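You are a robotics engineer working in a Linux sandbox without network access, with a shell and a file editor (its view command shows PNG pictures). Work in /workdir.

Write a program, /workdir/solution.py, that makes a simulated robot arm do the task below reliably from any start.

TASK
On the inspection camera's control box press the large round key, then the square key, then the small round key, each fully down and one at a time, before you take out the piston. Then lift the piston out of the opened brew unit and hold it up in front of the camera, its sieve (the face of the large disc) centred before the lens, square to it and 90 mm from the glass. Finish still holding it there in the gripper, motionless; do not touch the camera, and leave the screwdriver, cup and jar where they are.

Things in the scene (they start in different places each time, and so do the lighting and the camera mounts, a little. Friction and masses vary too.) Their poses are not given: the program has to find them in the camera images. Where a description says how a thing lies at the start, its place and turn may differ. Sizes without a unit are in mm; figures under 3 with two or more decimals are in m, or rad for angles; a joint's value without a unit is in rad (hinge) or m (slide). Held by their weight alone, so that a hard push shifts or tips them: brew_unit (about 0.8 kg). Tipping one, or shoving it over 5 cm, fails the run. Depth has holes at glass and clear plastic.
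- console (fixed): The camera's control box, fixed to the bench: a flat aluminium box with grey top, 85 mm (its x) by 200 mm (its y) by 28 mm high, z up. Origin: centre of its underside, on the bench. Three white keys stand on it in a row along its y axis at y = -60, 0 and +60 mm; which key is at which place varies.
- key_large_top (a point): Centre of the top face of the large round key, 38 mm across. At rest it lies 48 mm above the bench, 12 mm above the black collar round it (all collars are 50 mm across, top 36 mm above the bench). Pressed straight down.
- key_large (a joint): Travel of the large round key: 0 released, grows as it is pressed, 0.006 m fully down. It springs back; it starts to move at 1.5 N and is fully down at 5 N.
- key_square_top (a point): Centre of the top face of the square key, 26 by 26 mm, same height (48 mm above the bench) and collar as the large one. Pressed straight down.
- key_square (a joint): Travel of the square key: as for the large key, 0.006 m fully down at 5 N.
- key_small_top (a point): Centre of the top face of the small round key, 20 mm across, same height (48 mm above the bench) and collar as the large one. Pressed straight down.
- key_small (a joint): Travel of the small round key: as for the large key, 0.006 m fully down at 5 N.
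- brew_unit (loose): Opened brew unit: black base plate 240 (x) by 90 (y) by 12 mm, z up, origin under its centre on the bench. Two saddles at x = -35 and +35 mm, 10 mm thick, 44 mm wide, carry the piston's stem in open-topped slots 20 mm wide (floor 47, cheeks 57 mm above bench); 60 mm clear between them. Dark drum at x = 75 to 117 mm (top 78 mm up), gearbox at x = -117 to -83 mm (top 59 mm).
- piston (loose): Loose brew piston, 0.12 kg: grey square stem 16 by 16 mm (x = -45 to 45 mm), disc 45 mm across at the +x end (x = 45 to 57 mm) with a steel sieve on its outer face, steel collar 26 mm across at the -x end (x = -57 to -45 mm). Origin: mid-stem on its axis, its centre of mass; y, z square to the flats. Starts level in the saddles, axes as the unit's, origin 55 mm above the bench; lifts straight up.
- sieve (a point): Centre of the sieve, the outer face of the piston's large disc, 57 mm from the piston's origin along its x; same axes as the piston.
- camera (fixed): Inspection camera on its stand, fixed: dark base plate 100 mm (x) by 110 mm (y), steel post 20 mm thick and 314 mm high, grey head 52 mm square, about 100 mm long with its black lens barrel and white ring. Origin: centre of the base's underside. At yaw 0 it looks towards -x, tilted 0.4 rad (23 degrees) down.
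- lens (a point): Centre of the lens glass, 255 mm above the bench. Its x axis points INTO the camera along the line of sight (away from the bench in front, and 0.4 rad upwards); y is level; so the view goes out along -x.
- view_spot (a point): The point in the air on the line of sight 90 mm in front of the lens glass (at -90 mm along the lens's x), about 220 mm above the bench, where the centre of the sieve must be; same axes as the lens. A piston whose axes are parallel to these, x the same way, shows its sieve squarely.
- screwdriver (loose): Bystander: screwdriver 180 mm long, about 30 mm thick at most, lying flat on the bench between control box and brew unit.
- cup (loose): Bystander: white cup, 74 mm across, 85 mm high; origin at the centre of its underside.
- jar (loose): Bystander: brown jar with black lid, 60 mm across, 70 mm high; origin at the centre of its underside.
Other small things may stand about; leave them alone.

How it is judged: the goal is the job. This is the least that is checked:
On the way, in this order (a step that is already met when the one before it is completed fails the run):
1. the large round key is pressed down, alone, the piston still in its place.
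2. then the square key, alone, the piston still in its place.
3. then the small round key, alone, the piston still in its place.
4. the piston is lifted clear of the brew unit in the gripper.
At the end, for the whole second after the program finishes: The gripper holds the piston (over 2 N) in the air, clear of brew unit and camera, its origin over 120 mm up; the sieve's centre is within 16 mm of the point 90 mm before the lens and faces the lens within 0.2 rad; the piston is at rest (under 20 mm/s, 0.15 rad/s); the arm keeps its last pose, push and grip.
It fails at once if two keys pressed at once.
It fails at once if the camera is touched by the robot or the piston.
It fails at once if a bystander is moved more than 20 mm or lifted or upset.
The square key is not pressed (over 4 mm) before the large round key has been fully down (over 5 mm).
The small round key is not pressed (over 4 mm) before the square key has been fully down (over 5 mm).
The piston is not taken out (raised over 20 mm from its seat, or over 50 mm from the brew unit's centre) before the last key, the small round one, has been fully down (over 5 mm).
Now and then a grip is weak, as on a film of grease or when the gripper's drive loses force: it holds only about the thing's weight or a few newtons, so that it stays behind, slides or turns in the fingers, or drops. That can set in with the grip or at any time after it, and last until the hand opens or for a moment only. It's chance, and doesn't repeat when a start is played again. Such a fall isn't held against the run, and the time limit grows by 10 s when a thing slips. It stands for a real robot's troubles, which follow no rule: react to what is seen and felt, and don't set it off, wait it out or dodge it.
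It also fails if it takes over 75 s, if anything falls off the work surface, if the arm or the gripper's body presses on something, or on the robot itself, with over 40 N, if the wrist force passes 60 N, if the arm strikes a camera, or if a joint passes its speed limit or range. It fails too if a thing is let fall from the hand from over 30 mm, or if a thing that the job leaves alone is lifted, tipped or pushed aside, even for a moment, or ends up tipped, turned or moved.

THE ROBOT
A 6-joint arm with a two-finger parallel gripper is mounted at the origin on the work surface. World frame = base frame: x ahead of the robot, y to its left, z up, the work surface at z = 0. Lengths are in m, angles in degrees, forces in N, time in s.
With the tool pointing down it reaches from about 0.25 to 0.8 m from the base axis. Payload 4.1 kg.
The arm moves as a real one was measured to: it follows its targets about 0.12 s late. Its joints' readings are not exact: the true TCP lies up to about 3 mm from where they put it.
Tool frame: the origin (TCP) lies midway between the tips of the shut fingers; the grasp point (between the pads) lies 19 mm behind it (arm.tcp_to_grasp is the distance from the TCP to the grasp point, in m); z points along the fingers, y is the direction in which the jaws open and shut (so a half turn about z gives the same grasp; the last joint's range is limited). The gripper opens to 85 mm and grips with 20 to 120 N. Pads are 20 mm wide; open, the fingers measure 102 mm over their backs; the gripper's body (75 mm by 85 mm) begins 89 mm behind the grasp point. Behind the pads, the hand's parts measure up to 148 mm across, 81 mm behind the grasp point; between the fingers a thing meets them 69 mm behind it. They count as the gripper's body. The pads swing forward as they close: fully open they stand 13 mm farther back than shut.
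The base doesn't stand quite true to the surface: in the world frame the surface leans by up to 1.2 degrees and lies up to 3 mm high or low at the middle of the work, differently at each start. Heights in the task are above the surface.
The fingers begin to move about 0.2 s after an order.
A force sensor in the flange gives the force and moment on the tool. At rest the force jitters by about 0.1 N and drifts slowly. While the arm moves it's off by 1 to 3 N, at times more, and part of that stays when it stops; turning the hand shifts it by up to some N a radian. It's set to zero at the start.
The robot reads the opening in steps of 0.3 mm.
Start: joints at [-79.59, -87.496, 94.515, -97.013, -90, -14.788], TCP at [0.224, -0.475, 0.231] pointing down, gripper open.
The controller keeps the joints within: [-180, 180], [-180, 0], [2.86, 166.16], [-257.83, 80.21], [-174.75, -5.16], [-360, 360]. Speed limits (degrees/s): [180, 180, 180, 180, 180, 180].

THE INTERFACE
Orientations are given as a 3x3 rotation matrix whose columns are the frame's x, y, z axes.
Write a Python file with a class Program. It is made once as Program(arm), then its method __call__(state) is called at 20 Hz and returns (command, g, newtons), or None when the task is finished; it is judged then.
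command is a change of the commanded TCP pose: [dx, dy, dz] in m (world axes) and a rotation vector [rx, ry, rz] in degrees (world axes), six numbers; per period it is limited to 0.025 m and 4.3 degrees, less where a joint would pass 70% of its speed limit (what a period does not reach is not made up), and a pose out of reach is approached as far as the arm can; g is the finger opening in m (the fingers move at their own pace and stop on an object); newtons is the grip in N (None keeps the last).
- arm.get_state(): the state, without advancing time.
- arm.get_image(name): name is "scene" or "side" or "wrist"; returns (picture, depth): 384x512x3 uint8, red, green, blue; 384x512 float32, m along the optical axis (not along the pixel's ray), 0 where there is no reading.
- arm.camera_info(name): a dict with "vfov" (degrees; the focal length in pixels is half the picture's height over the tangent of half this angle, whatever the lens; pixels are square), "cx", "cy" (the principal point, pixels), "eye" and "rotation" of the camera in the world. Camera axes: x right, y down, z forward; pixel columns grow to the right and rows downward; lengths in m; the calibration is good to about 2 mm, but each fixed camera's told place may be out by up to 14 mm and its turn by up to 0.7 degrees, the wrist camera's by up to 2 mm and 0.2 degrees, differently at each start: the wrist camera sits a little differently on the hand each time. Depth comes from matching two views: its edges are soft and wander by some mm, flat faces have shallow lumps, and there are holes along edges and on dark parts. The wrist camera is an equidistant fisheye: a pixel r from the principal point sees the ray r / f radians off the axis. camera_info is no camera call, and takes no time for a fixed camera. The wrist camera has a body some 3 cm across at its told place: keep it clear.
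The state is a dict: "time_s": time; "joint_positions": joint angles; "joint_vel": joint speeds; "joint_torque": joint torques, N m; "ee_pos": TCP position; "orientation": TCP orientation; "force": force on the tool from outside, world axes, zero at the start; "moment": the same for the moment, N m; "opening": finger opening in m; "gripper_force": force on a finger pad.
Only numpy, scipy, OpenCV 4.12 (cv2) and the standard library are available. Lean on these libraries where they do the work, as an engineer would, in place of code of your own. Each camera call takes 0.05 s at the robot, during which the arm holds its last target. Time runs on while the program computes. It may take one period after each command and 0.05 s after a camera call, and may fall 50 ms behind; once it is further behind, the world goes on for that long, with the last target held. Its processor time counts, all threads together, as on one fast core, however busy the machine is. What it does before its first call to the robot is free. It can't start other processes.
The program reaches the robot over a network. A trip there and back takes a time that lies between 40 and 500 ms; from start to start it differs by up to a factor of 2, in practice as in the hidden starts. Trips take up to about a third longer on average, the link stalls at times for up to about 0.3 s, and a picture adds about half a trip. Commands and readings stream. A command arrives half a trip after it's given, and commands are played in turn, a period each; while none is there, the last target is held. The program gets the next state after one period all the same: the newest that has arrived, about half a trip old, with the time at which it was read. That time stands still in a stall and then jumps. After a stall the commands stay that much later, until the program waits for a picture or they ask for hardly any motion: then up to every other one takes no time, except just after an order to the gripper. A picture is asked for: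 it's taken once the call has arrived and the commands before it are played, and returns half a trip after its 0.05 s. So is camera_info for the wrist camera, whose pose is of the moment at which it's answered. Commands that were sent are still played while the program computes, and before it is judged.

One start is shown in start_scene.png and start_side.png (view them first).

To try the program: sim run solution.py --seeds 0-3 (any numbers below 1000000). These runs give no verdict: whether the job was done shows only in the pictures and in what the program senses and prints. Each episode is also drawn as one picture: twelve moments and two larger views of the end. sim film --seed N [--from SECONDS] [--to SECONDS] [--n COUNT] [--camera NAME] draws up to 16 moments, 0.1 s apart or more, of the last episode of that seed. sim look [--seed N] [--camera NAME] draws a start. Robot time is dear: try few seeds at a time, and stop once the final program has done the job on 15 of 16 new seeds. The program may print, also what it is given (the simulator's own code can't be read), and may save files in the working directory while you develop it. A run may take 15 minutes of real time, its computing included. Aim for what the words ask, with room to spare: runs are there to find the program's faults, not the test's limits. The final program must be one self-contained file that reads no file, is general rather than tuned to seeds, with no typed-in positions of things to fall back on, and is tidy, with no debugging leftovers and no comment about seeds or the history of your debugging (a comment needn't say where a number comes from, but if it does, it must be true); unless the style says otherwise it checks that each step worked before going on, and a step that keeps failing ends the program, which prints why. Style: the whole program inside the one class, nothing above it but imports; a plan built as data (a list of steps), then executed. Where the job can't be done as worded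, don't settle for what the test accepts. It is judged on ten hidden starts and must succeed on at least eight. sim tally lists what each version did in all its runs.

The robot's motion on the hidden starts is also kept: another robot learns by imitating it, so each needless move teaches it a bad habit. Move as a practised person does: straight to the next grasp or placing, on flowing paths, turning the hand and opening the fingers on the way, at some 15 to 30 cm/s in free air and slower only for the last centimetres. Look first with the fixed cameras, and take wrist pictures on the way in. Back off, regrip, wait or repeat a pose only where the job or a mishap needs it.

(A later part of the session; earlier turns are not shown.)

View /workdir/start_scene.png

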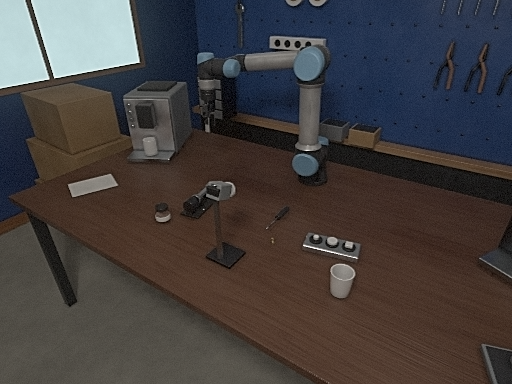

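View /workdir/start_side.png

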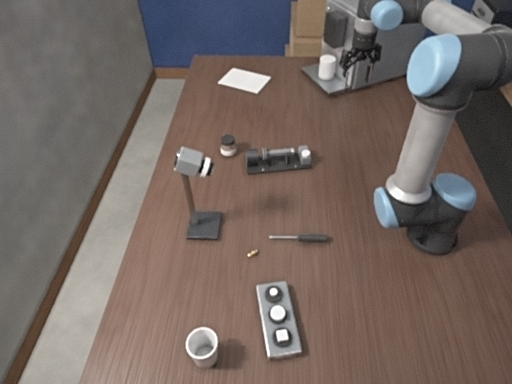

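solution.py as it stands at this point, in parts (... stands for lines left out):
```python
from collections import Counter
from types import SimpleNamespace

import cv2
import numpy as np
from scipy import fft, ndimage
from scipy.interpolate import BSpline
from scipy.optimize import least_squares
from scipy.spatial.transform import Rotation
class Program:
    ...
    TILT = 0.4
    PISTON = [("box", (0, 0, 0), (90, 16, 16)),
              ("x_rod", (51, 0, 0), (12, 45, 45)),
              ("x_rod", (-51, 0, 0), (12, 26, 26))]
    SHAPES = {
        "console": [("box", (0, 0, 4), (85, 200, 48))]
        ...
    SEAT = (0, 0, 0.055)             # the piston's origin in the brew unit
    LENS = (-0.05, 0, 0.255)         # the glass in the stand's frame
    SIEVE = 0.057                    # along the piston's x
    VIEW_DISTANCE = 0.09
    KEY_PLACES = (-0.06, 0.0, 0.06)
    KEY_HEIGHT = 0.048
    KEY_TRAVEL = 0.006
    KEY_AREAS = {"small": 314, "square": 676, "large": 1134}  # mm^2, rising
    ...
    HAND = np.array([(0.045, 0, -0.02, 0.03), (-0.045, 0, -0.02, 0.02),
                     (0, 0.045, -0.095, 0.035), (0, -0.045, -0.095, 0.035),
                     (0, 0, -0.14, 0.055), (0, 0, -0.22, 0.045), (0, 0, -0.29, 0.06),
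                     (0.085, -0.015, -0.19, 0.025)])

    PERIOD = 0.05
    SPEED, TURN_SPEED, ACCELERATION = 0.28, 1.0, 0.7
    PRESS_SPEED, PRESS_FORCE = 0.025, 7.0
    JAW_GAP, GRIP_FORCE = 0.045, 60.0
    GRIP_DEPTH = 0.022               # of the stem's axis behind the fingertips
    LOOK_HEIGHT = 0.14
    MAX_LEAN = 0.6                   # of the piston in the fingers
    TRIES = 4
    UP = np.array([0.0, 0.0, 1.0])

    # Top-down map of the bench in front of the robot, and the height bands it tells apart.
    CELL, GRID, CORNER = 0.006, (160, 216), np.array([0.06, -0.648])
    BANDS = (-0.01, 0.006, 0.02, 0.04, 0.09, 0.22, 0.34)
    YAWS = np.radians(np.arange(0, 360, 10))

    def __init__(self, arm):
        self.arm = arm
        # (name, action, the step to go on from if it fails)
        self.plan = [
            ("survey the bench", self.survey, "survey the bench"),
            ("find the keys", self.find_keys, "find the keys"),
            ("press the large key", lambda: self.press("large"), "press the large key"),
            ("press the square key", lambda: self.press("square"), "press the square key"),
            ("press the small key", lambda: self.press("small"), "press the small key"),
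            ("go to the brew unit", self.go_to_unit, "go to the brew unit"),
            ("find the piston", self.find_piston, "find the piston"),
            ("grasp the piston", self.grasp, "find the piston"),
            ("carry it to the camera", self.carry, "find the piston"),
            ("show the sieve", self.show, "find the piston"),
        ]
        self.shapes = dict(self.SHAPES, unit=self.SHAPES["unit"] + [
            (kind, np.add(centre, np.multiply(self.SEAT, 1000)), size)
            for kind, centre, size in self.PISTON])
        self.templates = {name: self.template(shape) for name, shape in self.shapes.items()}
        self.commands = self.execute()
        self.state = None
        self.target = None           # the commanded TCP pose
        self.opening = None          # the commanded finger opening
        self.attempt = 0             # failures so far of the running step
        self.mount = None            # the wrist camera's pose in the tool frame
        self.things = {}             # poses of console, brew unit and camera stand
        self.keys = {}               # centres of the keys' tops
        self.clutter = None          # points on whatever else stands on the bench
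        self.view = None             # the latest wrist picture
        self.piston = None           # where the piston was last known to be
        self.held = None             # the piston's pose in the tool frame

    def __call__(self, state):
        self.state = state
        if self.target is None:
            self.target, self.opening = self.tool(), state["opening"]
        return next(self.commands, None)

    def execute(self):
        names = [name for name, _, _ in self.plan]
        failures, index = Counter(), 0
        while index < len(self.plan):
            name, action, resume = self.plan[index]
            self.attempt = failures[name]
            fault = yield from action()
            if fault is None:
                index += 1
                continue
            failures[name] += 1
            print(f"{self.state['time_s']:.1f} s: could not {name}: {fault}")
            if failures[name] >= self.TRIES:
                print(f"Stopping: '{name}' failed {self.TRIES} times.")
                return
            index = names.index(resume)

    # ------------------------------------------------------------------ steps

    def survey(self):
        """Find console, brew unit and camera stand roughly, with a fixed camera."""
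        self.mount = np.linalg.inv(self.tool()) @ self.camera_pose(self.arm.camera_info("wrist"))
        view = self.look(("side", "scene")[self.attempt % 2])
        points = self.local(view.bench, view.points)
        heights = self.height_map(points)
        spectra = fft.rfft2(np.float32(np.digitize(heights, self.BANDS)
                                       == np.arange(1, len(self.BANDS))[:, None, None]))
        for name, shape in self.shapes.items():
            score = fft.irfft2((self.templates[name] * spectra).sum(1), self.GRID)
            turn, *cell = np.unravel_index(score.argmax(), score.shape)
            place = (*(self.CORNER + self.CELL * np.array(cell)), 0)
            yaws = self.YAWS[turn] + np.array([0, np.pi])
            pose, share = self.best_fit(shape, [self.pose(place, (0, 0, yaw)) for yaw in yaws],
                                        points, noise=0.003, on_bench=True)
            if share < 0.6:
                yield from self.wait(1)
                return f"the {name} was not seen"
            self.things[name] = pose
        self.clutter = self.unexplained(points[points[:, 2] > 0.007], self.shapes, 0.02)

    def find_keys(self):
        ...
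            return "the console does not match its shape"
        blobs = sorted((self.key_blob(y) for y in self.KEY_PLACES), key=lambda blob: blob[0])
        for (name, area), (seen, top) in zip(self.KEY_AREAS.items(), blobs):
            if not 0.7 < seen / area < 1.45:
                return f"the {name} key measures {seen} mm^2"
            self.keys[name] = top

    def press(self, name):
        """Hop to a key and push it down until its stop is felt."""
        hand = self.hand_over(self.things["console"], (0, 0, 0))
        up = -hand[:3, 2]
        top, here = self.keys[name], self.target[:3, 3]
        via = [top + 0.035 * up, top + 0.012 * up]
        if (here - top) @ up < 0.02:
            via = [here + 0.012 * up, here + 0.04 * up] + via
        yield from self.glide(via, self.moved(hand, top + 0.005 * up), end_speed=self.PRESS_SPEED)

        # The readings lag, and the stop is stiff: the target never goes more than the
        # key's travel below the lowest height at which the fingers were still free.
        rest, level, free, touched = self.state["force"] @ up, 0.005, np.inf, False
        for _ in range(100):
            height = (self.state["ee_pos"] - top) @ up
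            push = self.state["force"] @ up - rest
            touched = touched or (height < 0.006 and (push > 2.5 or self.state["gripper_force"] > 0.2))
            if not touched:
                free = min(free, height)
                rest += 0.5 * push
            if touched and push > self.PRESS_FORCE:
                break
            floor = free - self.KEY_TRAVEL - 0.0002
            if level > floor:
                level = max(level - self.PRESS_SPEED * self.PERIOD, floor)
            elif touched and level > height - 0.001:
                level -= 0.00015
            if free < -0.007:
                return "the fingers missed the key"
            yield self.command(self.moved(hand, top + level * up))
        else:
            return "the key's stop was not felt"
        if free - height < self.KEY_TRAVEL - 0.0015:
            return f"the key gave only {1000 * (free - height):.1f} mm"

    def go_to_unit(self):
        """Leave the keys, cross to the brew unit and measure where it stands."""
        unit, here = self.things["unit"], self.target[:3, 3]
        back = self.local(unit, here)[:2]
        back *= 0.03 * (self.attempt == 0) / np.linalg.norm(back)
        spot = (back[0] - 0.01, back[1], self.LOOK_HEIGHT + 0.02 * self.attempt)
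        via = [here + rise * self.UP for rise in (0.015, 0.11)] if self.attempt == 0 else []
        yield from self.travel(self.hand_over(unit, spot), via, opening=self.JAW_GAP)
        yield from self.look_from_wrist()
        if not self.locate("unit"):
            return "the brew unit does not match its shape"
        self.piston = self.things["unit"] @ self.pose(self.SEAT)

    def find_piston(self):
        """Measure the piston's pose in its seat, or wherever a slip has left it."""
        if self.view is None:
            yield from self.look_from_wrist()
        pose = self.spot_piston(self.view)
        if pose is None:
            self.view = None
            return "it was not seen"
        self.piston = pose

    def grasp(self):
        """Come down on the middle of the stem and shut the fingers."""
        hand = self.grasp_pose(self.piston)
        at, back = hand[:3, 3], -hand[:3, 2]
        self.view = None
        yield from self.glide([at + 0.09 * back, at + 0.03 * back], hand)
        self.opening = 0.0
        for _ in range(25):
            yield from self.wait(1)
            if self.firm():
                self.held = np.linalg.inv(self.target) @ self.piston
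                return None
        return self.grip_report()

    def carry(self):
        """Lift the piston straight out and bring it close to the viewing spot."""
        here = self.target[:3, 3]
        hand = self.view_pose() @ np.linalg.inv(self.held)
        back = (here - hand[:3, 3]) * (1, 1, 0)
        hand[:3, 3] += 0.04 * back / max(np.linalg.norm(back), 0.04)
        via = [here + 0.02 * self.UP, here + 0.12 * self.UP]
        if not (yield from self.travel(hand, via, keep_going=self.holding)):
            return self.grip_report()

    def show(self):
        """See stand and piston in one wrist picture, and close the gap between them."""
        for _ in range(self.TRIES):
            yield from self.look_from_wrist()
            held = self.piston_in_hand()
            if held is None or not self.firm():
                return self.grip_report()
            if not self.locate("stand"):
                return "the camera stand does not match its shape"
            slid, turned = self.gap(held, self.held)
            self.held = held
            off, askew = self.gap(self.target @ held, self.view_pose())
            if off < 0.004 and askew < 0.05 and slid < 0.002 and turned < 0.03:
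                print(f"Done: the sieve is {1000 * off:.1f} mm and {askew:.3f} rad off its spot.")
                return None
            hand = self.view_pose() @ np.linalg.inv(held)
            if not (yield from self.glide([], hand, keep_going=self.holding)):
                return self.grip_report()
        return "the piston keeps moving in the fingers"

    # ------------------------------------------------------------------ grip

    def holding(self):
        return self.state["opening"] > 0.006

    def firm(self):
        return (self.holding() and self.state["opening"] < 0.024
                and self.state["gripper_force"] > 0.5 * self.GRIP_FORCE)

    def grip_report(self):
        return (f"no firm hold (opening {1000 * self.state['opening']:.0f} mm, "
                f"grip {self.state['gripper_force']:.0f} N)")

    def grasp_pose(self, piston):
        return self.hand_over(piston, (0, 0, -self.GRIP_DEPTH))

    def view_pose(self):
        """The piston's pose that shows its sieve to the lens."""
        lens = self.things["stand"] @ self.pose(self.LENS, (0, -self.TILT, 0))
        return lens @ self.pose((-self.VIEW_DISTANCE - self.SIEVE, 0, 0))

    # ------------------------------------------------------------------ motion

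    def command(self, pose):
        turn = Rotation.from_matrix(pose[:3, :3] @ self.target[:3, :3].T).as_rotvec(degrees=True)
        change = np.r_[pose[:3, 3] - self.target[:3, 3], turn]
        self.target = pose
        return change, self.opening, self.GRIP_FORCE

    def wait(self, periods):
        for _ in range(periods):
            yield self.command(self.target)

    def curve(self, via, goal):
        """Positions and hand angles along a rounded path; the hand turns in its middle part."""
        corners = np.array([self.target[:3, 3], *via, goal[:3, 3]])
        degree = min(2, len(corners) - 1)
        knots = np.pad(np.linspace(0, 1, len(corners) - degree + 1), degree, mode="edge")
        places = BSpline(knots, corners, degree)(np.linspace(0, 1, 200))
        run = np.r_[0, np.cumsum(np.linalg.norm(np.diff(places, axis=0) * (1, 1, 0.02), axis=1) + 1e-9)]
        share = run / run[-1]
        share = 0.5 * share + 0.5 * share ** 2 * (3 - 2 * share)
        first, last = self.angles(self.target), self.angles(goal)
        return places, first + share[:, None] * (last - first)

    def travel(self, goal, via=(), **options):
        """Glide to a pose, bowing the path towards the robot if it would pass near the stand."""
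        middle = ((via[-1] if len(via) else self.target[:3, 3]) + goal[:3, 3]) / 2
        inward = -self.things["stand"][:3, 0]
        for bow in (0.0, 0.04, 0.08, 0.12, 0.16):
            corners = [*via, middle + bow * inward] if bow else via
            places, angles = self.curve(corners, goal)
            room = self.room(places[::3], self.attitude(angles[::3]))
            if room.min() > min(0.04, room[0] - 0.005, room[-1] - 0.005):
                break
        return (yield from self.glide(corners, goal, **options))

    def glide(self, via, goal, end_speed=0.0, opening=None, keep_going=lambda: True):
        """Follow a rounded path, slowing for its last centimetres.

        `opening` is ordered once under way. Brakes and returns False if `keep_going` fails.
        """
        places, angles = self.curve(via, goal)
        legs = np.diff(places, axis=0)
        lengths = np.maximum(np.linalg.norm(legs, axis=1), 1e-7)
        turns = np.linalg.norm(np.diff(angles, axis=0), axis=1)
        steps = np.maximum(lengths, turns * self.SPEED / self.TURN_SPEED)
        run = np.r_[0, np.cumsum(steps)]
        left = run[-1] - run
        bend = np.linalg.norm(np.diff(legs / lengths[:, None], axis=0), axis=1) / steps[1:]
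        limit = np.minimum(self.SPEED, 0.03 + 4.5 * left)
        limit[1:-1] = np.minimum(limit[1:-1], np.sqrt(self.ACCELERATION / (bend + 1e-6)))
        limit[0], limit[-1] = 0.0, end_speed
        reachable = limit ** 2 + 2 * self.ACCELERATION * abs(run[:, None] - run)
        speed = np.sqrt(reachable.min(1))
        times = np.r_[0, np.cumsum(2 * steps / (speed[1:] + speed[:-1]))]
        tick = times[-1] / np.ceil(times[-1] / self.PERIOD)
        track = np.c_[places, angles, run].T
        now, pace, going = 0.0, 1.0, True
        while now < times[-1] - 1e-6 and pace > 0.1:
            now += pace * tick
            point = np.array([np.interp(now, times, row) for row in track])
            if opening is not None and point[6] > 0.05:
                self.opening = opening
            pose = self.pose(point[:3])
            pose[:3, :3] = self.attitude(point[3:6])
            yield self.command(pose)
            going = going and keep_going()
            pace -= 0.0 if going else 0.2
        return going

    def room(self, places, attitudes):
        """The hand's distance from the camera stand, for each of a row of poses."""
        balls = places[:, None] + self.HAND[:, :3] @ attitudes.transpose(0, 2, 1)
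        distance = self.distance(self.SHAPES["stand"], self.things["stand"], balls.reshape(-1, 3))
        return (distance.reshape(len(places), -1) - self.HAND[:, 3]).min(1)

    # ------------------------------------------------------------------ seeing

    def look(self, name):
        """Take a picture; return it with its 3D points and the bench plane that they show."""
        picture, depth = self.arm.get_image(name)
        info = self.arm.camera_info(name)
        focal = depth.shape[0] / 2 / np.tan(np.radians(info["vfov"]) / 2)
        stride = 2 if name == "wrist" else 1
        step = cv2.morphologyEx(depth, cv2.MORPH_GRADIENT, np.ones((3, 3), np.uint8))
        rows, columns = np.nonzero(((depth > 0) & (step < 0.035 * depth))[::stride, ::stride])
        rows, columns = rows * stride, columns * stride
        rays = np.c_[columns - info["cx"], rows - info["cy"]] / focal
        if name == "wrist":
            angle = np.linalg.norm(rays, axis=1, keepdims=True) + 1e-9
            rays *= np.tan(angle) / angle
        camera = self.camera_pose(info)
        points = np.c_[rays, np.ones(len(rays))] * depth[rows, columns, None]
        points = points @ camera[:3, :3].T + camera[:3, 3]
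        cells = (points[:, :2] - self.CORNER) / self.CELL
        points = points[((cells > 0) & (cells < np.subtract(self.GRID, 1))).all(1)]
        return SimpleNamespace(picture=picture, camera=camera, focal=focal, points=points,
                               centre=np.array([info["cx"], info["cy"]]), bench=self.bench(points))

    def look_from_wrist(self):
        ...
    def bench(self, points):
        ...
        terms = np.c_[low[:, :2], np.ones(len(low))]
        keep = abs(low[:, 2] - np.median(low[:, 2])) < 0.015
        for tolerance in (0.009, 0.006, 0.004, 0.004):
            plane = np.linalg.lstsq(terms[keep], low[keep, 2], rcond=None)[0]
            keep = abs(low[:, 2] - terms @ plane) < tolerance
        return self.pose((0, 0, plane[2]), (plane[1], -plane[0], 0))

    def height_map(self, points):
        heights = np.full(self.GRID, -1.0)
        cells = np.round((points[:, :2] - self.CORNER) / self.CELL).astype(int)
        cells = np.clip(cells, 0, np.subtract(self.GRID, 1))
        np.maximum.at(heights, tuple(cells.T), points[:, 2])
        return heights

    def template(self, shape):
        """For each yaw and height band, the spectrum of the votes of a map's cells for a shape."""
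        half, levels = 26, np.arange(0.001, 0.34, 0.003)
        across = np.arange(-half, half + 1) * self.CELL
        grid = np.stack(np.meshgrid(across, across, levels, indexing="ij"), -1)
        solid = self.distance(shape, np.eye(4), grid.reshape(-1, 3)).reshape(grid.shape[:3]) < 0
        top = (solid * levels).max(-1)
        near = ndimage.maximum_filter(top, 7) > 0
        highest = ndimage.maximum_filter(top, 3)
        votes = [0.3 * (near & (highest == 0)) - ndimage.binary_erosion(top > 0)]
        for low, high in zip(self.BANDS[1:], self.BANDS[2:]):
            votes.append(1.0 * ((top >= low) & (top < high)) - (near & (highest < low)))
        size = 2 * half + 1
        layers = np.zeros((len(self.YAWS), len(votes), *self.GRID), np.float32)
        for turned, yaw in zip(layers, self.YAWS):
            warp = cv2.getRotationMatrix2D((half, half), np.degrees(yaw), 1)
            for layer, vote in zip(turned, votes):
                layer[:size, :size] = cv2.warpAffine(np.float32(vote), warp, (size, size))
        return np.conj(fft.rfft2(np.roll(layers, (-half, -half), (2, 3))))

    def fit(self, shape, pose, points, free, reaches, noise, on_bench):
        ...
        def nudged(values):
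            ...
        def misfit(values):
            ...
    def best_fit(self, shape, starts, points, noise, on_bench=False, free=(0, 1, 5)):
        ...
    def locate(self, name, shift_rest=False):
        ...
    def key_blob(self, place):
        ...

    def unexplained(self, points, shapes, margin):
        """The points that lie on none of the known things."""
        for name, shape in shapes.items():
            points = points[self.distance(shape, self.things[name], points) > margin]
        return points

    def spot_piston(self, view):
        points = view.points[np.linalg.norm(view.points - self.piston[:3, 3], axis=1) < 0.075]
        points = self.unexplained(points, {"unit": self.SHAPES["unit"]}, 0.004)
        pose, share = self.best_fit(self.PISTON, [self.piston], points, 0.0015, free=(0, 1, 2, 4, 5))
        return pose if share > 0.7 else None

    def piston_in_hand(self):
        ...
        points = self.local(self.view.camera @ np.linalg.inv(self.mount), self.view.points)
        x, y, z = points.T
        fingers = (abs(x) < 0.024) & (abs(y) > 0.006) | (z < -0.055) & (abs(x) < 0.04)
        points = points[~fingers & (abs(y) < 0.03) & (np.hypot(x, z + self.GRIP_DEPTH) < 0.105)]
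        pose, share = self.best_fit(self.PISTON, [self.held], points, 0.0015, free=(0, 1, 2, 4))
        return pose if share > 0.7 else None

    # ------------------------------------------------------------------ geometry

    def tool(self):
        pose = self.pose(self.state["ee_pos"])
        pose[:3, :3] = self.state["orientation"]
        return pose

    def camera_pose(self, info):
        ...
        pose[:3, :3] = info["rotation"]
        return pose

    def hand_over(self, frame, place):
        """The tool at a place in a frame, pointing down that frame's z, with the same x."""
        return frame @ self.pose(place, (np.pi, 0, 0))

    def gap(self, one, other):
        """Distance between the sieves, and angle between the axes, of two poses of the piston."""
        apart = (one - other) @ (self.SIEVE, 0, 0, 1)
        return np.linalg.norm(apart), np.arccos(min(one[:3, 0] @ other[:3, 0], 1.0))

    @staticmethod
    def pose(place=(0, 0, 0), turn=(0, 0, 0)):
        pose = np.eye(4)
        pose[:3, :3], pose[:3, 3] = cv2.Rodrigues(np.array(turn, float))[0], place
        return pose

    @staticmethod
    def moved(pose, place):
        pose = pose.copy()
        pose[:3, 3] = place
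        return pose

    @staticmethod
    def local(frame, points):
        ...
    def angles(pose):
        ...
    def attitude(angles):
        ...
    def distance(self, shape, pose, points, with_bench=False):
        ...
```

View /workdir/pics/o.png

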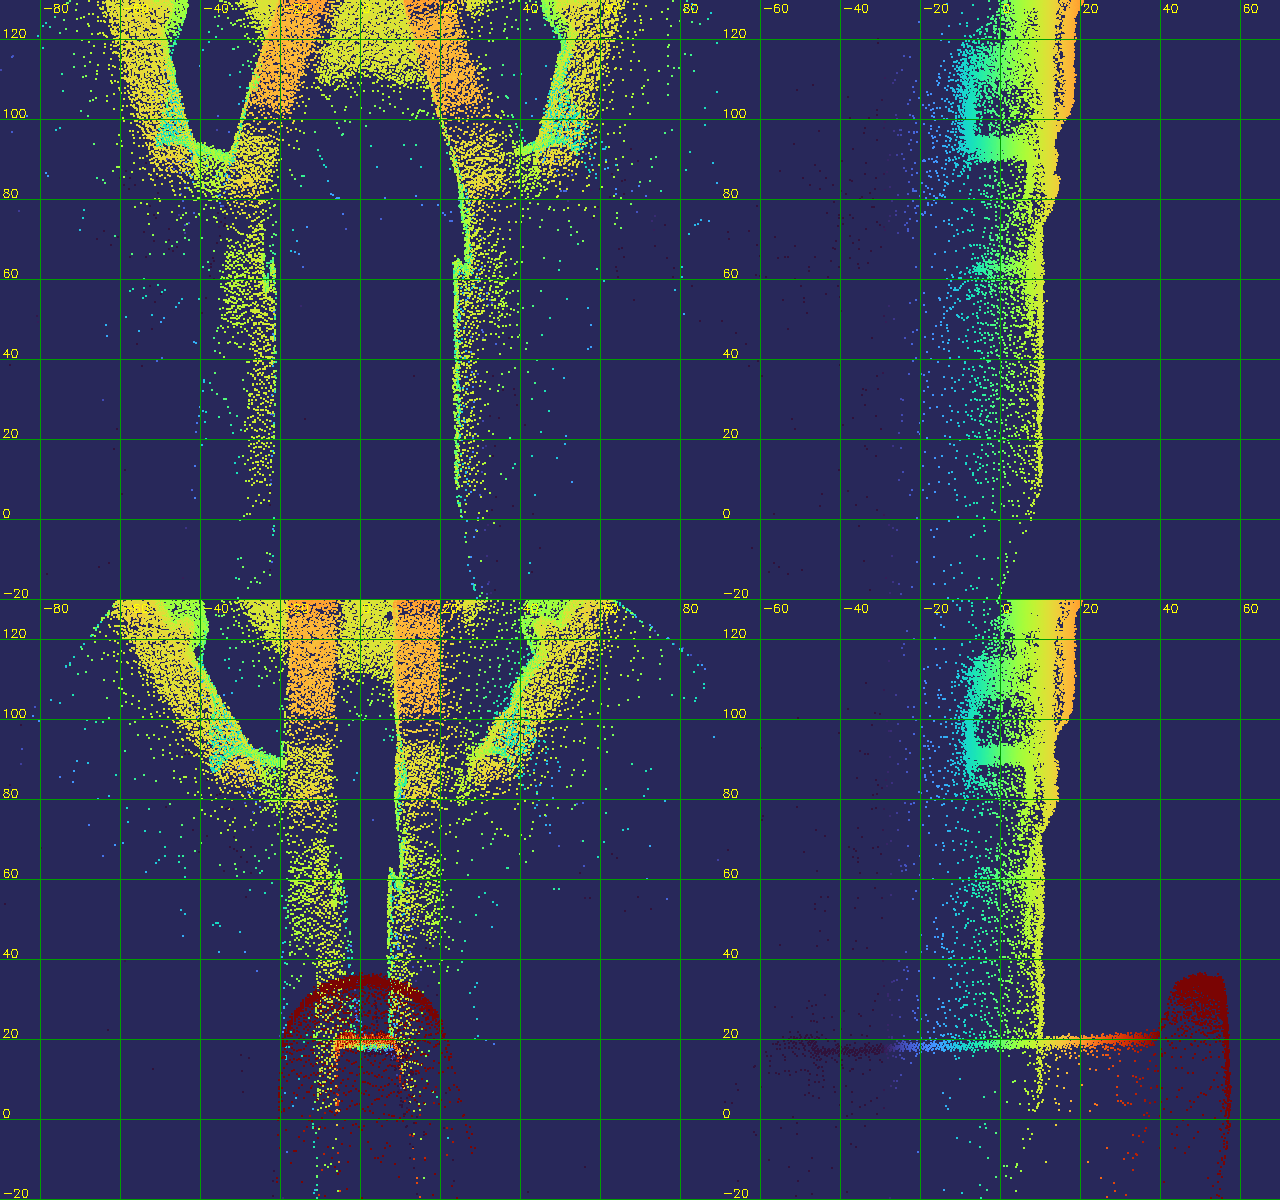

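```bash
cd /workdir; cat > edit1.py <<'E'
import re
s=open('solution.py').read()
def between(a,b,new):
    global s
    i=s.index(a);j=s.index(b,i);s=s[:i]+new+s[j:]
def rep(a,b):
    global s
    assert s.count(a)==1,(a,s.count(a));s=s.replace(a,b)
rep("from collections import Counter\n","from collections import Counter\nfrom itertools import product\n")
rep("""    GRIP_DEPTH = 0.022               # of the stem's axis behind the fingertips
""","""    GRIP_DEPTH = 0.028               # of the stem's axis behind the fingertips
    WEAK_GRIP = 4.0
""")
rep("    MAX_LEAN = 0.6                   # of the piston in the fingers\n","    MAX_LEAN = 0.65                  # of the piston in the fingers\n")
rep("    UP = np.array([0.0, 0.0, 1.0])\n","")
between("        # (name, action, the step","        self.shapes = dict(","""        # A step is (name, action, arguments, remedy). If it fails, the remedy's steps take
        # the place of all that was left to do; without a remedy it is simply tried again.
        recovery = [("free the hand", self.free_hand, (), None)]
        fetch = [("find the piston", self.find_piston, (), None),
                 ("grasp the piston", self.grasp, (), recovery),
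                 ("carry it to the camera", self.carry, (), recovery),
                 ("show the sieve", self.show, (), recovery)]
        recovery += fetch
        self.plan = [("survey the bench", self.survey, (), None),
                     ("find the keys", self.find_keys, (), None),
                     ("press the large key", self.press, ("large",), None),
                     ("press the square key", self.press, ("square",), None),
                     ("press the small key", self.press, ("small",), None),
                     ("go to the brew unit", self.go_to_unit, (), None),
                     *fetch]
""")
rep("""        self.view = None             # the latest wrist picture
""","""        self.first = {}              # the fixed cameras' pictures of the start
        self.view = None             # the wrist picture, until the hand moves on
""")
between("    def execute(self):","    # ------------------------------------------------------------------ steps","""    def execute(self):
        steps, failures = self.plan, Counter()
        while steps:
            name, action, arguments, remedy = steps[0]
            self.attempt = failures[name]
            fault = yield from action(*arguments)
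            if fault is None:
                steps = steps[1:]
                continue
            failures[name] += 1
            print(f"{self.state['time_s']:.1f} s: could not {name}: {fault}")
            if failures[name] >= self.TRIES:
                print(f"Stopping: '{name}' failed {self.TRIES} times.")
                return
            steps = remedy or steps

""")
rep("""        view = self.look(("side", "scene")[self.attempt % 2])
""","""        self.first = {name: self.look(name) for name in self.FIXED_CAMERAS}
        view = self.first[self.FIXED_CAMERAS[self.attempt % 2]]
""")
rep("    TRIES = 4\n","    TRIES = 4\n    FIXED_CAMERAS = (\"side\", \"scene\")\n")
between("    def press(self, name):","    # ------------------------------------------------------------------ motion",'''    def press(self, name):
        """Hop to a key and push it down until its stop is felt."""
        if self.attempt and (fault := (yield from self.find_keys())):
            return fault
        top = self.hand_over(self.things["console"], (0, 0, 0))
        top[:3, 3], up = self.keys[name], -top[:3, 2]
        via = [self.backed(top, 0.025), self.backed(top, 0.01)]
        if (self.target[:3, 3] - top[:3, 3]) @ up < 0.02:
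            via = [self.backed(self.target, 0.01), self.backed(self.target, 0.03)] + via
        level = free = 0.004
        yield from self.glide(via, self.backed(top, level), end_speed=self.PRESS_SPEED)

        # The readings lag and the stop is stiff, so the target keeps within a stroke of
        # the lowest height at which the fingers were still free, and creeps on from there.
        rest, touched = self.state["force"] @ up, False
        for _ in range(100):
            height = (self.state["ee_pos"] - top[:3, 3]) @ up
            push = self.state["force"] @ up - rest
            touched = touched or (height < 0.005 and (push > 3 or self.state["gripper_force"] > 0.2))
            if not touched:
                free = min(free, height)
                rest += 0.3 * push
            elif push > self.PRESS_FORCE:
                stroke = free - height
                return None if stroke > 0.8 * self.KEY_TRAVEL else f"it gave only {1000 * stroke:.1f} mm"
            if free < -0.006:
                return "the fingers missed it"
            floor = free - self.KEY_TRAVEL - 0.001
            if level > floor:
                level = max(level - self.PRESS_SPEED * self.PERIOD, floor)
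            elif touched and level > height - 0.0011:
                level -= 0.0002
            yield self.command(self.backed(top, level))
        return "its stop was not felt"

    def go_to_unit(self):
        """Leave the keys, cross to the brew unit and measure where it stands."""
        unit = self.things["unit"]
        back = self.local(unit, self.target[:3, 3])[:2]
        back *= 0.03 * (self.attempt == 0) / np.linalg.norm(back)
        spot = (back[0] - 0.01, back[1], self.LOOK_HEIGHT + 0.02 * self.attempt)
        yield from self.travel(self.hand_over(unit, spot), opening=self.JAW_GAP)
        yield from self.look_from_wrist()
        if not self.locate("unit"):
            return "the brew unit does not match its shape"
        self.piston = self.things["unit"] @ self.pose(self.SEAT)

    def find_piston(self):
        """See the piston from above, at rest: in its seat, or wherever a slip has left it."""
        for _ in range(8):
            if self.view is None:
                yield from self.look_from_wrist()
            pose = self.spot_piston()
            if pose is None:
                yield from self.travel(self.search_pose())
                return "it is not below the hand"
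            moved, turned = self.gap(pose, self.piston)
            self.piston = pose
            if abs(pose[2, 0]) > 0.8:
                self.view = None
                return "it stands on end"
            if moved < 0.006 and turned < 0.1:
                return None
            hand, _ = self.choose_grasp()
            yield from self.travel(self.backed(hand, 0.11))
        return "it keeps rolling"

    def grasp(self):
        """Come down on the middle of the stem and shut the fingers."""
        self.held = None
        hand, gap = self.choose_grasp()
        if gap is None:
            return "there is no room for the hand round it"
        self.opening = gap
        yield from self.glide([self.backed(hand, 0.095), self.backed(hand, 0.035)], hand)
        self.opening = 0.0
        for _ in range(30):
            yield from self.wait(1)
            if self.holding() and self.state["gripper_force"] > 0.3 * self.GRIP_FORCE:
                self.held = np.linalg.inv(hand) @ self.piston
                return None
        return self.grip_report()

    def carry(self):
        """Lift the piston straight out and bring it close to the viewing spot."""
        hand = self.view_pose() @ np.linalg.inv(self.held)
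        back = (self.target[:3, 3] - hand[:3, 3]) * (1, 1, 0)
        hand[:3, 3] += 0.04 * back / max(np.linalg.norm(back), 0.04)
        if not (yield from self.travel(hand, keep_going=self.holding)):
            return self.grip_report()

    def show(self):
        """See stand and piston in one wrist picture, and close the gap between them."""
        for _ in range(self.TRIES):
            yield from self.look_from_wrist()
            held = self.piston_in_hand()
            if held is None or not self.holding():
                return self.grip_report()
            slid, turned = self.gap(held, self.held)
            self.held = held
            if held[0, 0] < np.cos(self.MAX_LEAN) or held[2, 3] > -0.002:
                return "it has slipped too far in the fingers"
            if not self.locate("stand"):
                return "the camera stand does not match its shape"
            off, askew = self.gap(self.target @ held, self.view_pose())
            if off < 0.006 and askew < 0.06 and slid < 0.002 and turned < 0.03:
                print(f"Done: the sieve is {1000 * off:.1f} mm and {askew:.3f} rad off its spot.")
                return None
            hand = self.view_pose() @ np.linalg.inv(held)
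            if not (yield from self.glide([], hand, keep_going=self.holding)):
                return self.grip_report()
        return "it keeps moving in the fingers"

    def free_hand(self):
        """After a slip: set the piston down if it is still in the fingers, and open them."""
        yield from self.wait(3)
        if self.held is not None and self.state["opening"] > 0.006:
            yield from self.set_down()
        self.opening, self.held = self.JAW_GAP, None
        for _ in range(30):
            if self.state["opening"] > self.JAW_GAP - 0.005:
                break
            yield from self.wait(1)
        else:
            return "the fingers do not open"
        if self.target[2, 3] < self.LOOK_HEIGHT - 0.04:
            yield from self.glide([], self.backed(self.target, self.LOOK_HEIGHT - self.target[2, 3]))
        self.view = None

    # ------------------------------------------------------------------ grip

    def holding(self):
        return 0.006 < self.state["opening"] < 0.026 and self.state["gripper_force"] > self.WEAK_GRIP

    def grip_report(self):
        return (f"no firm hold (opening {1000 * self.state['opening']:.0f} mm, "
                f"grip {self.state['gripper_force']:.0f} N)")

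    def view_pose(self):
        """The piston's pose that shows its sieve to the lens."""
        lens = self.things["stand"] @ self.pose(self.LENS, (0, -self.TILT, 0))
        return lens @ self.pose((-self.VIEW_DISTANCE - self.SIEVE, 0, 0))

    def choose_grasp(self):
        """The best free hand pose on the stem and its jaw gap; the gap is None if none is free."""
        piston, bench = self.piston.copy(), self.view.bench
        across = np.cross(bench[:3, 2], piston[:3, 0])
        piston[:3, 1] = across / np.linalg.norm(across)
        piston[:3, 2] = np.cross(piston[:3, 0], piston[:3, 1])
        points = self.off_hand(self.view.points)
        points = points[np.linalg.norm(points - piston[:3, 3], axis=1) < 0.12]
        points = points[self.distance(self.PISTON, self.piston, points) > 0.005]
        tips = np.array(list(product((-0.01, 0.01), (-0.03, 0.03), (0,), (1,))))
        for lean, shift, depth, gap in product((0, 0.3, -0.3, 0.55), (0, -0.012, 0.012, -0.024, 0.024),
                                               (self.GRIP_DEPTH, 0.02, 0.013, 0.009), (self.JAW_GAP, 0.03)):
            hand = self.hand_over(piston @ self.pose((shift, 0, 0), (0, -lean, 0)), (0, 0, -depth))
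            if self.local(bench, (tips @ hand.T)[:, :3])[:, 2].min() < 0.003:
                continue
            way = hand[:3, 3] - np.linspace(0, 0.13, 8)[:, None] * hand[:3, 2]
            x, y, z = self.local(hand, points).T
            in_fingers = (abs(x) < 0.013) & (abs(y) < gap / 2 + 0.012) & (abs(y) > 0.01) & (z < 0.002)
            in_links = (abs(x) < 0.025) & (abs(y) < 0.075) & (z < -0.075)
            if (in_fingers | in_links).sum() < 6 and self.room(way, hand[None, :3, :3]).min() > 0.012:
                return hand, gap
        return self.hand_over(piston, (0, 0, -self.GRIP_DEPTH)), None

    def set_down(self):
        """Lay the piston on the nearest free part of the bench."""
        bench = self.things["unit"]
        cells = np.stack(np.indices(self.GRID), -1) * self.CELL + self.CORNER
        spots = np.c_[cells.reshape(-1, 2), np.full(cells.size // 2, 0.01)]
        taken = self.height_map(self.clutter) > -1
        for name, shape in self.SHAPES.items():
            taken |= self.distance(shape, self.things[name], spots).reshape(self.GRID) < 0.005
        reach = np.linalg.norm(cells, axis=-1)
        lens = (self.things["stand"] @ (*self.LENS, 1))[:2]
        cost = (np.linalg.norm(cells - self.target[:2, 3], axis=-1)
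                + 20 * np.maximum(0.09 - ndimage.distance_transform_edt(~taken) * self.CELL, 0)
                + 20 * np.maximum(0.18 - np.linalg.norm(cells - lens, axis=-1), 0)
                + 20 * np.maximum(abs(reach - 0.5) - 0.17, 0))
        x, y, _ = self.local(bench, spots[cost.argmin()])
        yaw = self.angles(self.target)[0] - np.arctan2(bench[1, 0], bench[0, 0])
        place = bench @ self.pose((x, y, 0), (0, 0, yaw))

        def lying(height):
            """The hand with the piston level, and the lowest part of both at this height."""
            lean = np.clip(np.arctan2(self.held[2, 0], self.held[0, 0]), -0.8, 0.8)
            hand = self.hand_over(self.pose(turn=(0, -lean, 0)), (0, 0, 0))
            piston = hand @ self.held
            rims = [(piston @ (along, 0, 0, 1))[2] - radius * np.sqrt(max(1 - piston[2, 0] ** 2, 0))
                    for along, radius in product((-0.057, 0.057), (0.013, 0.0225))
                    if along > 0 or radius < 0.02]
            hand[2, 3] = height - min(*rims, -0.012 * abs(np.sin(lean)))
            return place @ hand

        if not (yield from self.travel(lying(0.07), keep_going=lambda: self.state["opening"] > 0.006)):
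            return
        yield from self.look_from_wrist()
        held = self.piston_in_hand()
        if held is not None:
            self.held = held
        place[:3, 3] -= self.local(self.view.bench, place[:3, 3])[2] * place[:3, 2]
        if self.state["opening"] > 0.006:
            yield from self.glide([lying(0.04)], lying(0.004 if held is not None else 0.015))
            self.piston = self.target @ self.held

''')
between("    def curve(self","    def glide(self",'''    def curve(self, via, goal):
        """Positions and hand angles along a path that rounds off the poses on the way."""
        corners = [np.r_[pose[:3, 3], self.angles(pose)] for pose in (self.target, *via, goal)]
        degree = min(2, len(corners) - 1)
        knots = np.pad(np.linspace(0, 1, len(corners) - degree + 1), degree, mode="edge")
        return np.hsplit(BSpline(knots, corners, degree)(np.linspace(0, 1, 200)), 2)

    def travel(self, goal, **options):
        """Glide to a pose: straight up first from down among things, and wide of the stand."""
        via, rise = [], self.LOOK_HEIGHT + 0.015 - self.target[2, 3]
        if rise > 0.045:
            via = [self.backed(self.target, 0.2 * rise), self.backed(self.target, rise)]
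        corner = (via or [self.target])[-1]
        middle = self.pose((corner[:3, 3] + goal[:3, 3]) / 2)
        middle[:3, :3] = self.attitude((self.angles(corner) + self.angles(goal)) / 2)
        for bow in (0.0, 0.04, 0.08, 0.12, 0.16):
            wide = self.pose(-bow * self.things["stand"][:3, 0]) @ middle
            corners = [*via, wide] if bow else via
            places, angles = self.curve(corners, goal)
            room = self.room(places[::3], self.attitude(angles[::3]))
            if room.min() > min(0.035, room[0] - 0.005, room[-1] - 0.005):
                break
        return (yield from self.glide(corners, goal, **options))

''')
rep("""        places, angles = self.curve(via, goal)
        legs""","""        self.view = None
        places, angles = self.curve(via, goal)
        legs""")
rep("""        return SimpleNamespace(picture=picture, camera=camera, focal=focal, points=points,
                               centre=np.array([info["cx"], info["cy"]]), bench=self.bench(points))
""","""        return SimpleNamespace(picture=picture, camera=camera, focal=focal, points=points,
                               centre=np.array([info["cx"], info["cy"]]), bench=self.bench(points))
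""")
between("    def spot_piston(self","    # ------------------------------------------------------------------ geometry",'''    def off_hand(self, points):
        """The points that are not on the robot's own hand."""
        x, y, z = self.local(self.target, points).T
        return points[(z > 0.008) | (abs(x) > 0.05) | (abs(y) > 0.09)]

    def newcomers(self, points, before, bench):
        """The low-lying points that stand clearly above what was there before."""
        heights = self.local(bench, points)[:, 2]
        keep = (heights > 0.007) & (heights < 0.125) & (np.linalg.norm(points[:, :2], axis=1) > 0.18)
        points = points[keep]
        known = ndimage.maximum_filter(self.height_map(before), 5)
        return points[points[:, 2] > known[tuple(self.cell(points).T)] + 0.008]

    def densest(self, points):
        """The points in the piston-sized patch of the map that holds the most of them."""
        cover = ndimage.gaussian_filter(np.float32(self.height_map(points) > -1), 0.03 / self.CELL)
        peak = self.CORNER + self.CELL * np.array(np.unravel_index(cover.argmax(), self.GRID))
        return points[np.linalg.norm(points[:, :2] - peak, axis=1) < 0.1]

    def spot_piston(self):
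        """The piston's pose from the wrist picture; None if it is not there."""
        bench = self.view.bench
        points = self.off_hand(self.view.points)
        points = self.unexplained(points[self.local(bench, points)[:, 2] > 0.007], self.SHAPES, 0.005)
        near = points[self.distance(self.PISTON, self.piston, points) < 0.02]
        pose = self.piston_among(near, [self.piston], (0, 1, 2, 3, 4, 5), 0.85)
        if pose is not None:
            return pose
        points = self.newcomers(points, self.clutter, bench)
        for _ in range(2):
            patch = self.densest(points)
            if len(patch) < 60:
                return None
            middle = patch.mean(0)
            axis = np.linalg.svd(patch - middle, full_matrices=False)[2][0]
            yaw, pitch = np.arctan2(axis[1], axis[0]), -np.arcsin(axis[2])
            lengthwise = self.pose(middle - (0, 0, 0.01), (0, 0, yaw)) @ self.pose(turn=(0, pitch, 0))
            starts = [lengthwise @ self.pose(turn=(0, 0, turn)) @ self.pose((-back, 0, 0))
                      for turn, back in product((0, np.pi), (0.005, 0.03))]
            pose = self.piston_among(patch, starts, (0, 1, 2, 3, 4, 5), 0.65)
            if pose is not None:
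                return pose
            points = points[np.linalg.norm(points[:, :2] - middle[:2], axis=1) > 0.06]
        return None

    def search_pose(self):
        """Where to look for a lost piston: over whatever a fixed camera now sees that is new."""
        self.things["unit"], spot = self.things["unit"], self.things["unit"][:3, 3]
        patches = []
        for name, first in self.first.items():
            view = self.look(name)
            patches.append(self.densest(self.newcomers(view.points, first.points, view.bench)))
        patches = [patch for patch in patches if len(patch) > 12]
        spots = [np.median(patch, axis=0) for patch in patches] + [spot]
        spot = spots[self.attempt % len(spots)]
        heading = self.pose((*spot[:2], 0), (0, 0, np.arctan2(spot[1], spot[0])))
        for back in np.arange(0.04, 0.2, 0.03):
            hand = self.hand_over(heading, (-back, 0, self.LOOK_HEIGHT + 0.03))
            if self.room(hand[None, :3, 3], hand[None, :3, :3])[0] > 0.03:
                break
        return hand

    def piston_in_hand(self):
        """The piston's pose in the tool frame, from the wrist picture; None if it is not there."""
        points = self.view.points[self.local(self.view.bench, self.view.points)[:, 2] > 0.015]
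        points = self.local(self.view.camera @ np.linalg.inv(self.mount), points)
        x, y, z = points.T
        fingers = (abs(x) < 0.018) & (abs(y) > 0.005) | (z < -0.07) & (abs(x) < 0.04)
        points = points[~fingers & (abs(y) < 0.028) & (np.hypot(x, z + self.GRIP_DEPTH) < 0.1)]
        pose = self.piston_among(points, [self.held], (0, 1, 2, 3, 4), 0.85)
        if pose is None:
            starts = [self.pose((0, 0, -0.015), (0, lean, 0)) @ self.pose(turn=(np.pi, 0, 0))
                      for lean in np.arange(-1.5, 1.6, 0.5)]
            pose = self.piston_among(points, starts, (0, 2, 4), 0.65)
        return pose

    def piston_among(self, points, starts, free, least):
        """Fit the piston; accept it if it explains enough of the points, on both disc and stem."""
        if len(points) < 60:
            return None
        pose, share = self.best_fit(self.PISTON, starts, points, 0.0015, free=free)
        on_stem, on_disc = ((abs(self.distance([part], pose, points)) < 0.003).sum()
                            for part in self.PISTON[:2])
        return pose if share > least and min(on_stem, on_disc) > 15 else None

''')
rep('self.things["unit"], spot = self.things["unit"], self.things["unit"][:3, 3]','spot = self.things["unit"][:3, 3]')
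between("    def height_map(self","    def template(",'''    def cell(self, points):
        cells = np.round((points[:, :2] - self.CORNER) / self.CELL).astype(int)
        return np.clip(cells, 0, np.subtract(self.GRID, 1))

    def height_map(self, points):
        """The highest point in each cell of the map, -1 where there is none."""
        heights = np.full(self.GRID, -1.0)
        np.maximum.at(heights, tuple(self.cell(points).T), points[:, 2])
        return heights

''')
between("    @staticmethod\n    def moved(","    @staticmethod\n    def local(","")
rep("    def gap(self, one",'''    def backed(self, hand, distance):
        """A hand pose drawn back along its fingers."""
        return hand @ self.pose((0, 0, -distance))

    def gap(self, one''')
open('solution.py','w').write(s)
E
python3 edit1.py; cat > wrap.txt <<'E'


import pickle, time
Base = Program
class Program(Base):
    EXTRA = False
    DROP = None
    def __init__(s, arm):
        s.log=[]; s.views=[]; s.step=''; s.fits=[]; s.last=None; s.name='data/r_%d.pkl'%time.time_ns(); s.final=None; s.n=0; s.dropped=False
        for m in ('survey','find_keys','press','go_to_unit','find_piston','grasp','carry','show','free_hand','set_down'):
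            def tag(name, act):
                def run(*a):
                    s.step=name; s.n=0; print('  [%.2f] %s'%(s.state['time_s'],name),*a)
                    return (yield from act(*a))
                return run
            setattr(s,m,tag(m,getattr(s,m)))
        super().__init__(arm)
        print(s.name)
    def execute(s):
        yield from super().execute()
        s.final=(s.target.copy(),s.held,dict(s.things))
        if s.EXTRA and s.held is not None:
            s.step='extra'; s.look('side')
            yield from s.glide([], s.target@s.pose((0,0,-0.075)))
            yield from s.wait(4); s.look('wrist')
    def look(s,name):
        v=super().look(name); s.views.append((name,s.step,s.state['time_s'],v,s.target.copy(),s.piston,dict(s.things),s.held))
        return v
    def choose_grasp(s):
        h,g=super().choose_grasp(); print('     piston',s.piston[:3,3].round(4),s.piston[:3,0].round(2),'held',(np.linalg.inv(h)@s.piston)[:3,3].round(3),round(float(h[:3,2]@s.piston[:3,0]),2),g)
        if len(s.views)>4: s.save()
        return h,g
    def piston_in_hand(s):
        h=super().piston_in_hand(); print('     in hand',None if h is None else ((h[:3,3]*1e3).round(1),h[:3,0].round(3))); return h
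    def best_fit(s,*a,**k):
        t=time.process_time(); r=super().best_fit(*a,**k); s.fits.append((s.step,r[0],r[1],time.process_time()-t)); return r
    def key_blob(s,y):
        r=super().key_blob(y); s.fits.append(('key',r[1],r[0],0)); return r
    def save(s):
        pickle.dump(dict(log=s.log,views=s.views,fits=s.fits,final=s.final,mount=s.mount,keys=s.keys,clutter=s.clutter),open(s.name,'wb'))
    def __call__(s,st):
        r=super().__call__(st); s.n+=1
        s.log.append((st,s.target.copy(),s.step,s.opening))
        g=(st['opening'],st['gripper_force'])
        if s.step in('carry','show','set_down') and s.last and (abs(g[0]-s.last[0])>0.001 or abs(g[1]-s.last[1])>8) and s.n>2: print('     grip %.2f'%st['time_s'],round(g[0],4),round(g[1],1),st['ee_pos'].round(3))
        s.last=g
        if r is None:
            print('shares',[(round(float(f[2]),2)) for f in s.fits]); s.save()
        #HOOK
        return r
E
cat solution.py wrap.txt > dev.py; sim run dev.py --seeds 3-6
```

```text
seed 3: ran (19.88 s, 0.32 s of it while the program computed)
  peaks (forces smoothed over 0.04 s; joint_speed as a share of its limit): {'wrist_N': 17.6, 'joint_speed': 0.27}
  printed:
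    data/r_1799216710240760448.pkl
      [0.00] survey
      [0.00] find_keys
      [3.83] press large
      [5.78] press square
      [7.98] press small
      [10.03] go_to_unit
      [13.31] find_piston
      [13.31] grasp
         piston [ 0.4867 -0.3144  0.0521] [ 0.99 -0.11  0.02] held [-0.     0.    -0.028] -0.0 0.045
      [14.96] carry
      [17.21] show
         in hand (array([ -0.1,   1.3, -27.6]), array([ 1.   , -0.   ,  0.002]))
         in hand (array([ -0.1,   1.3, -27.7]), array([ 1.   , -0.   ,  0.004]))
    Done: the sieve is 2.5 mm and 0.013 rad off its spot.
    shares [0.96, 0.93, 0.98, 0.97, 641.0, 295.0, 1085.0, 0.99, 1.0, 1.0, 1.0, 1.0, 1.0]
seed 4: ran (16.86 s, 0.11 s of it while the program computed)
  peaks (forces smoothed over 0.04 s; joint_speed as a share of its limit): {'wrist_N': 19.87, 'joint_speed': 0.28}
  printed:
    data/r_1799216710240699225.pkl
      [0.00] survey
      [0.00] find_keys
      [2.59] press large
      [4.48] press square
      [6.63] press small
      [8.68] go_to_unit
      [11.27] find_piston
      [11.27] grasp
         piston [0.4515 0.2893 0.0587] [ 0.81 -0.58 -0.01] held [-0.    -0.    -0.028] -0.0 0.045
      [12.77] carry
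      [14.32] show
         in hand (array([  1.8,   1. , -27.5]), array([ 1.   , -0.   ,  0.002]))
         in hand (array([  1.6,   1. , -27.5]), array([1., 0., 0.]))
    Done: the sieve is 4.0 mm and 0.017 rad off its spot.
    shares [0.92, 0.96, 0.99, 0.98, 1067.0, 622.0, 287.0, 0.99, 1.0, 1.0, 1.0, 1.0, 0.99]
seed 5: ran (19.0 s, 0.27 s of it while the program computed)
  peaks (forces smoothed over 0.04 s; joint_speed as a share of its limit): {'wrist_N': 17.48, 'joint_speed': 0.26}
  printed:
    data/r_1799216710240818224.pkl
      [0.00] survey
      [0.00] find_keys
    3.5 s: could not find the keys: the square key measures 996 mm^2
      [3.52] find_keys
      [4.60] press large
      [6.24] press square
      [8.25] press small
      [10.00] go_to_unit
      [12.71] find_piston
      [12.71] grasp
         piston [ 0.6016 -0.2047  0.0504] [ 0.8  -0.61 -0.01] held [-0.    -0.    -0.028] -0.0 0.045
      [14.42] carry
      [16.32] show
         in hand (array([  0.1,   1.8, -28.2]), array([1., 0., 0.]))
         in hand (array([ -0. ,   1.7, -28.3]), array([ 1.   , -0.   ,  0.004]))
    Done: the sieve is 2.0 mm and 0.012 rad off its spot.
    shares [0.96, 0.88, 0.96, 0.98, 1117.0, 298.0, 996.0, 0.97, 1111.0, 305.0, 662.0, 1.0, 1.0, 1.0, 1.0, 1.0, 1.0]
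seed 6: ran (17.52 s, 0.22 s of it while the program computed)
  peaks (forces smoothed over 0.04 s; joint_speed as a share of its limit): {'wrist_N': 15.78, 'joint_speed': 0.23}
  printed:
    data/r_1799216710240694430.pkl
      [0.00] survey
      [0.00] find_keys
      [2.56] press large
      [4.36] press square
      [6.30] press small
      [8.50] go_to_unit
      [11.71] find_piston
      [11.71] grasp
         piston [0.3912 0.299  0.0633] [ 0.97  0.24 -0.02] held [ 0.     0.    -0.028] -0.0 0.045
      [13.41] carry
      [15.01] show
         in hand (array([  1.6,   1.6, -27.7]), array([ 1.   , -0.   , -0.002]))
         in hand (array([  1.5,   1.3, -27.8]), array([ 1.   , -0.   , -0.001]))
    Done: the sieve is 4.7 mm and 0.031 rad off its spot.
    shares [0.92, 0.94, 0.96, 0.98, 286.0, 1053.0, 626.0, 1.0, 1.0, 1.0, 1.0, 1.0, 1.0]
seed 3 drawn, picture: /workdir/pics/film_29_3.png
seed 4 drawn, picture: /workdir/pics/film_29_4.png
seed 5 drawn, picture: /workdir/pics/film_29_5.png
seed 6 drawn, picture: /workdir/pics/film_29_6.png
4 run
```

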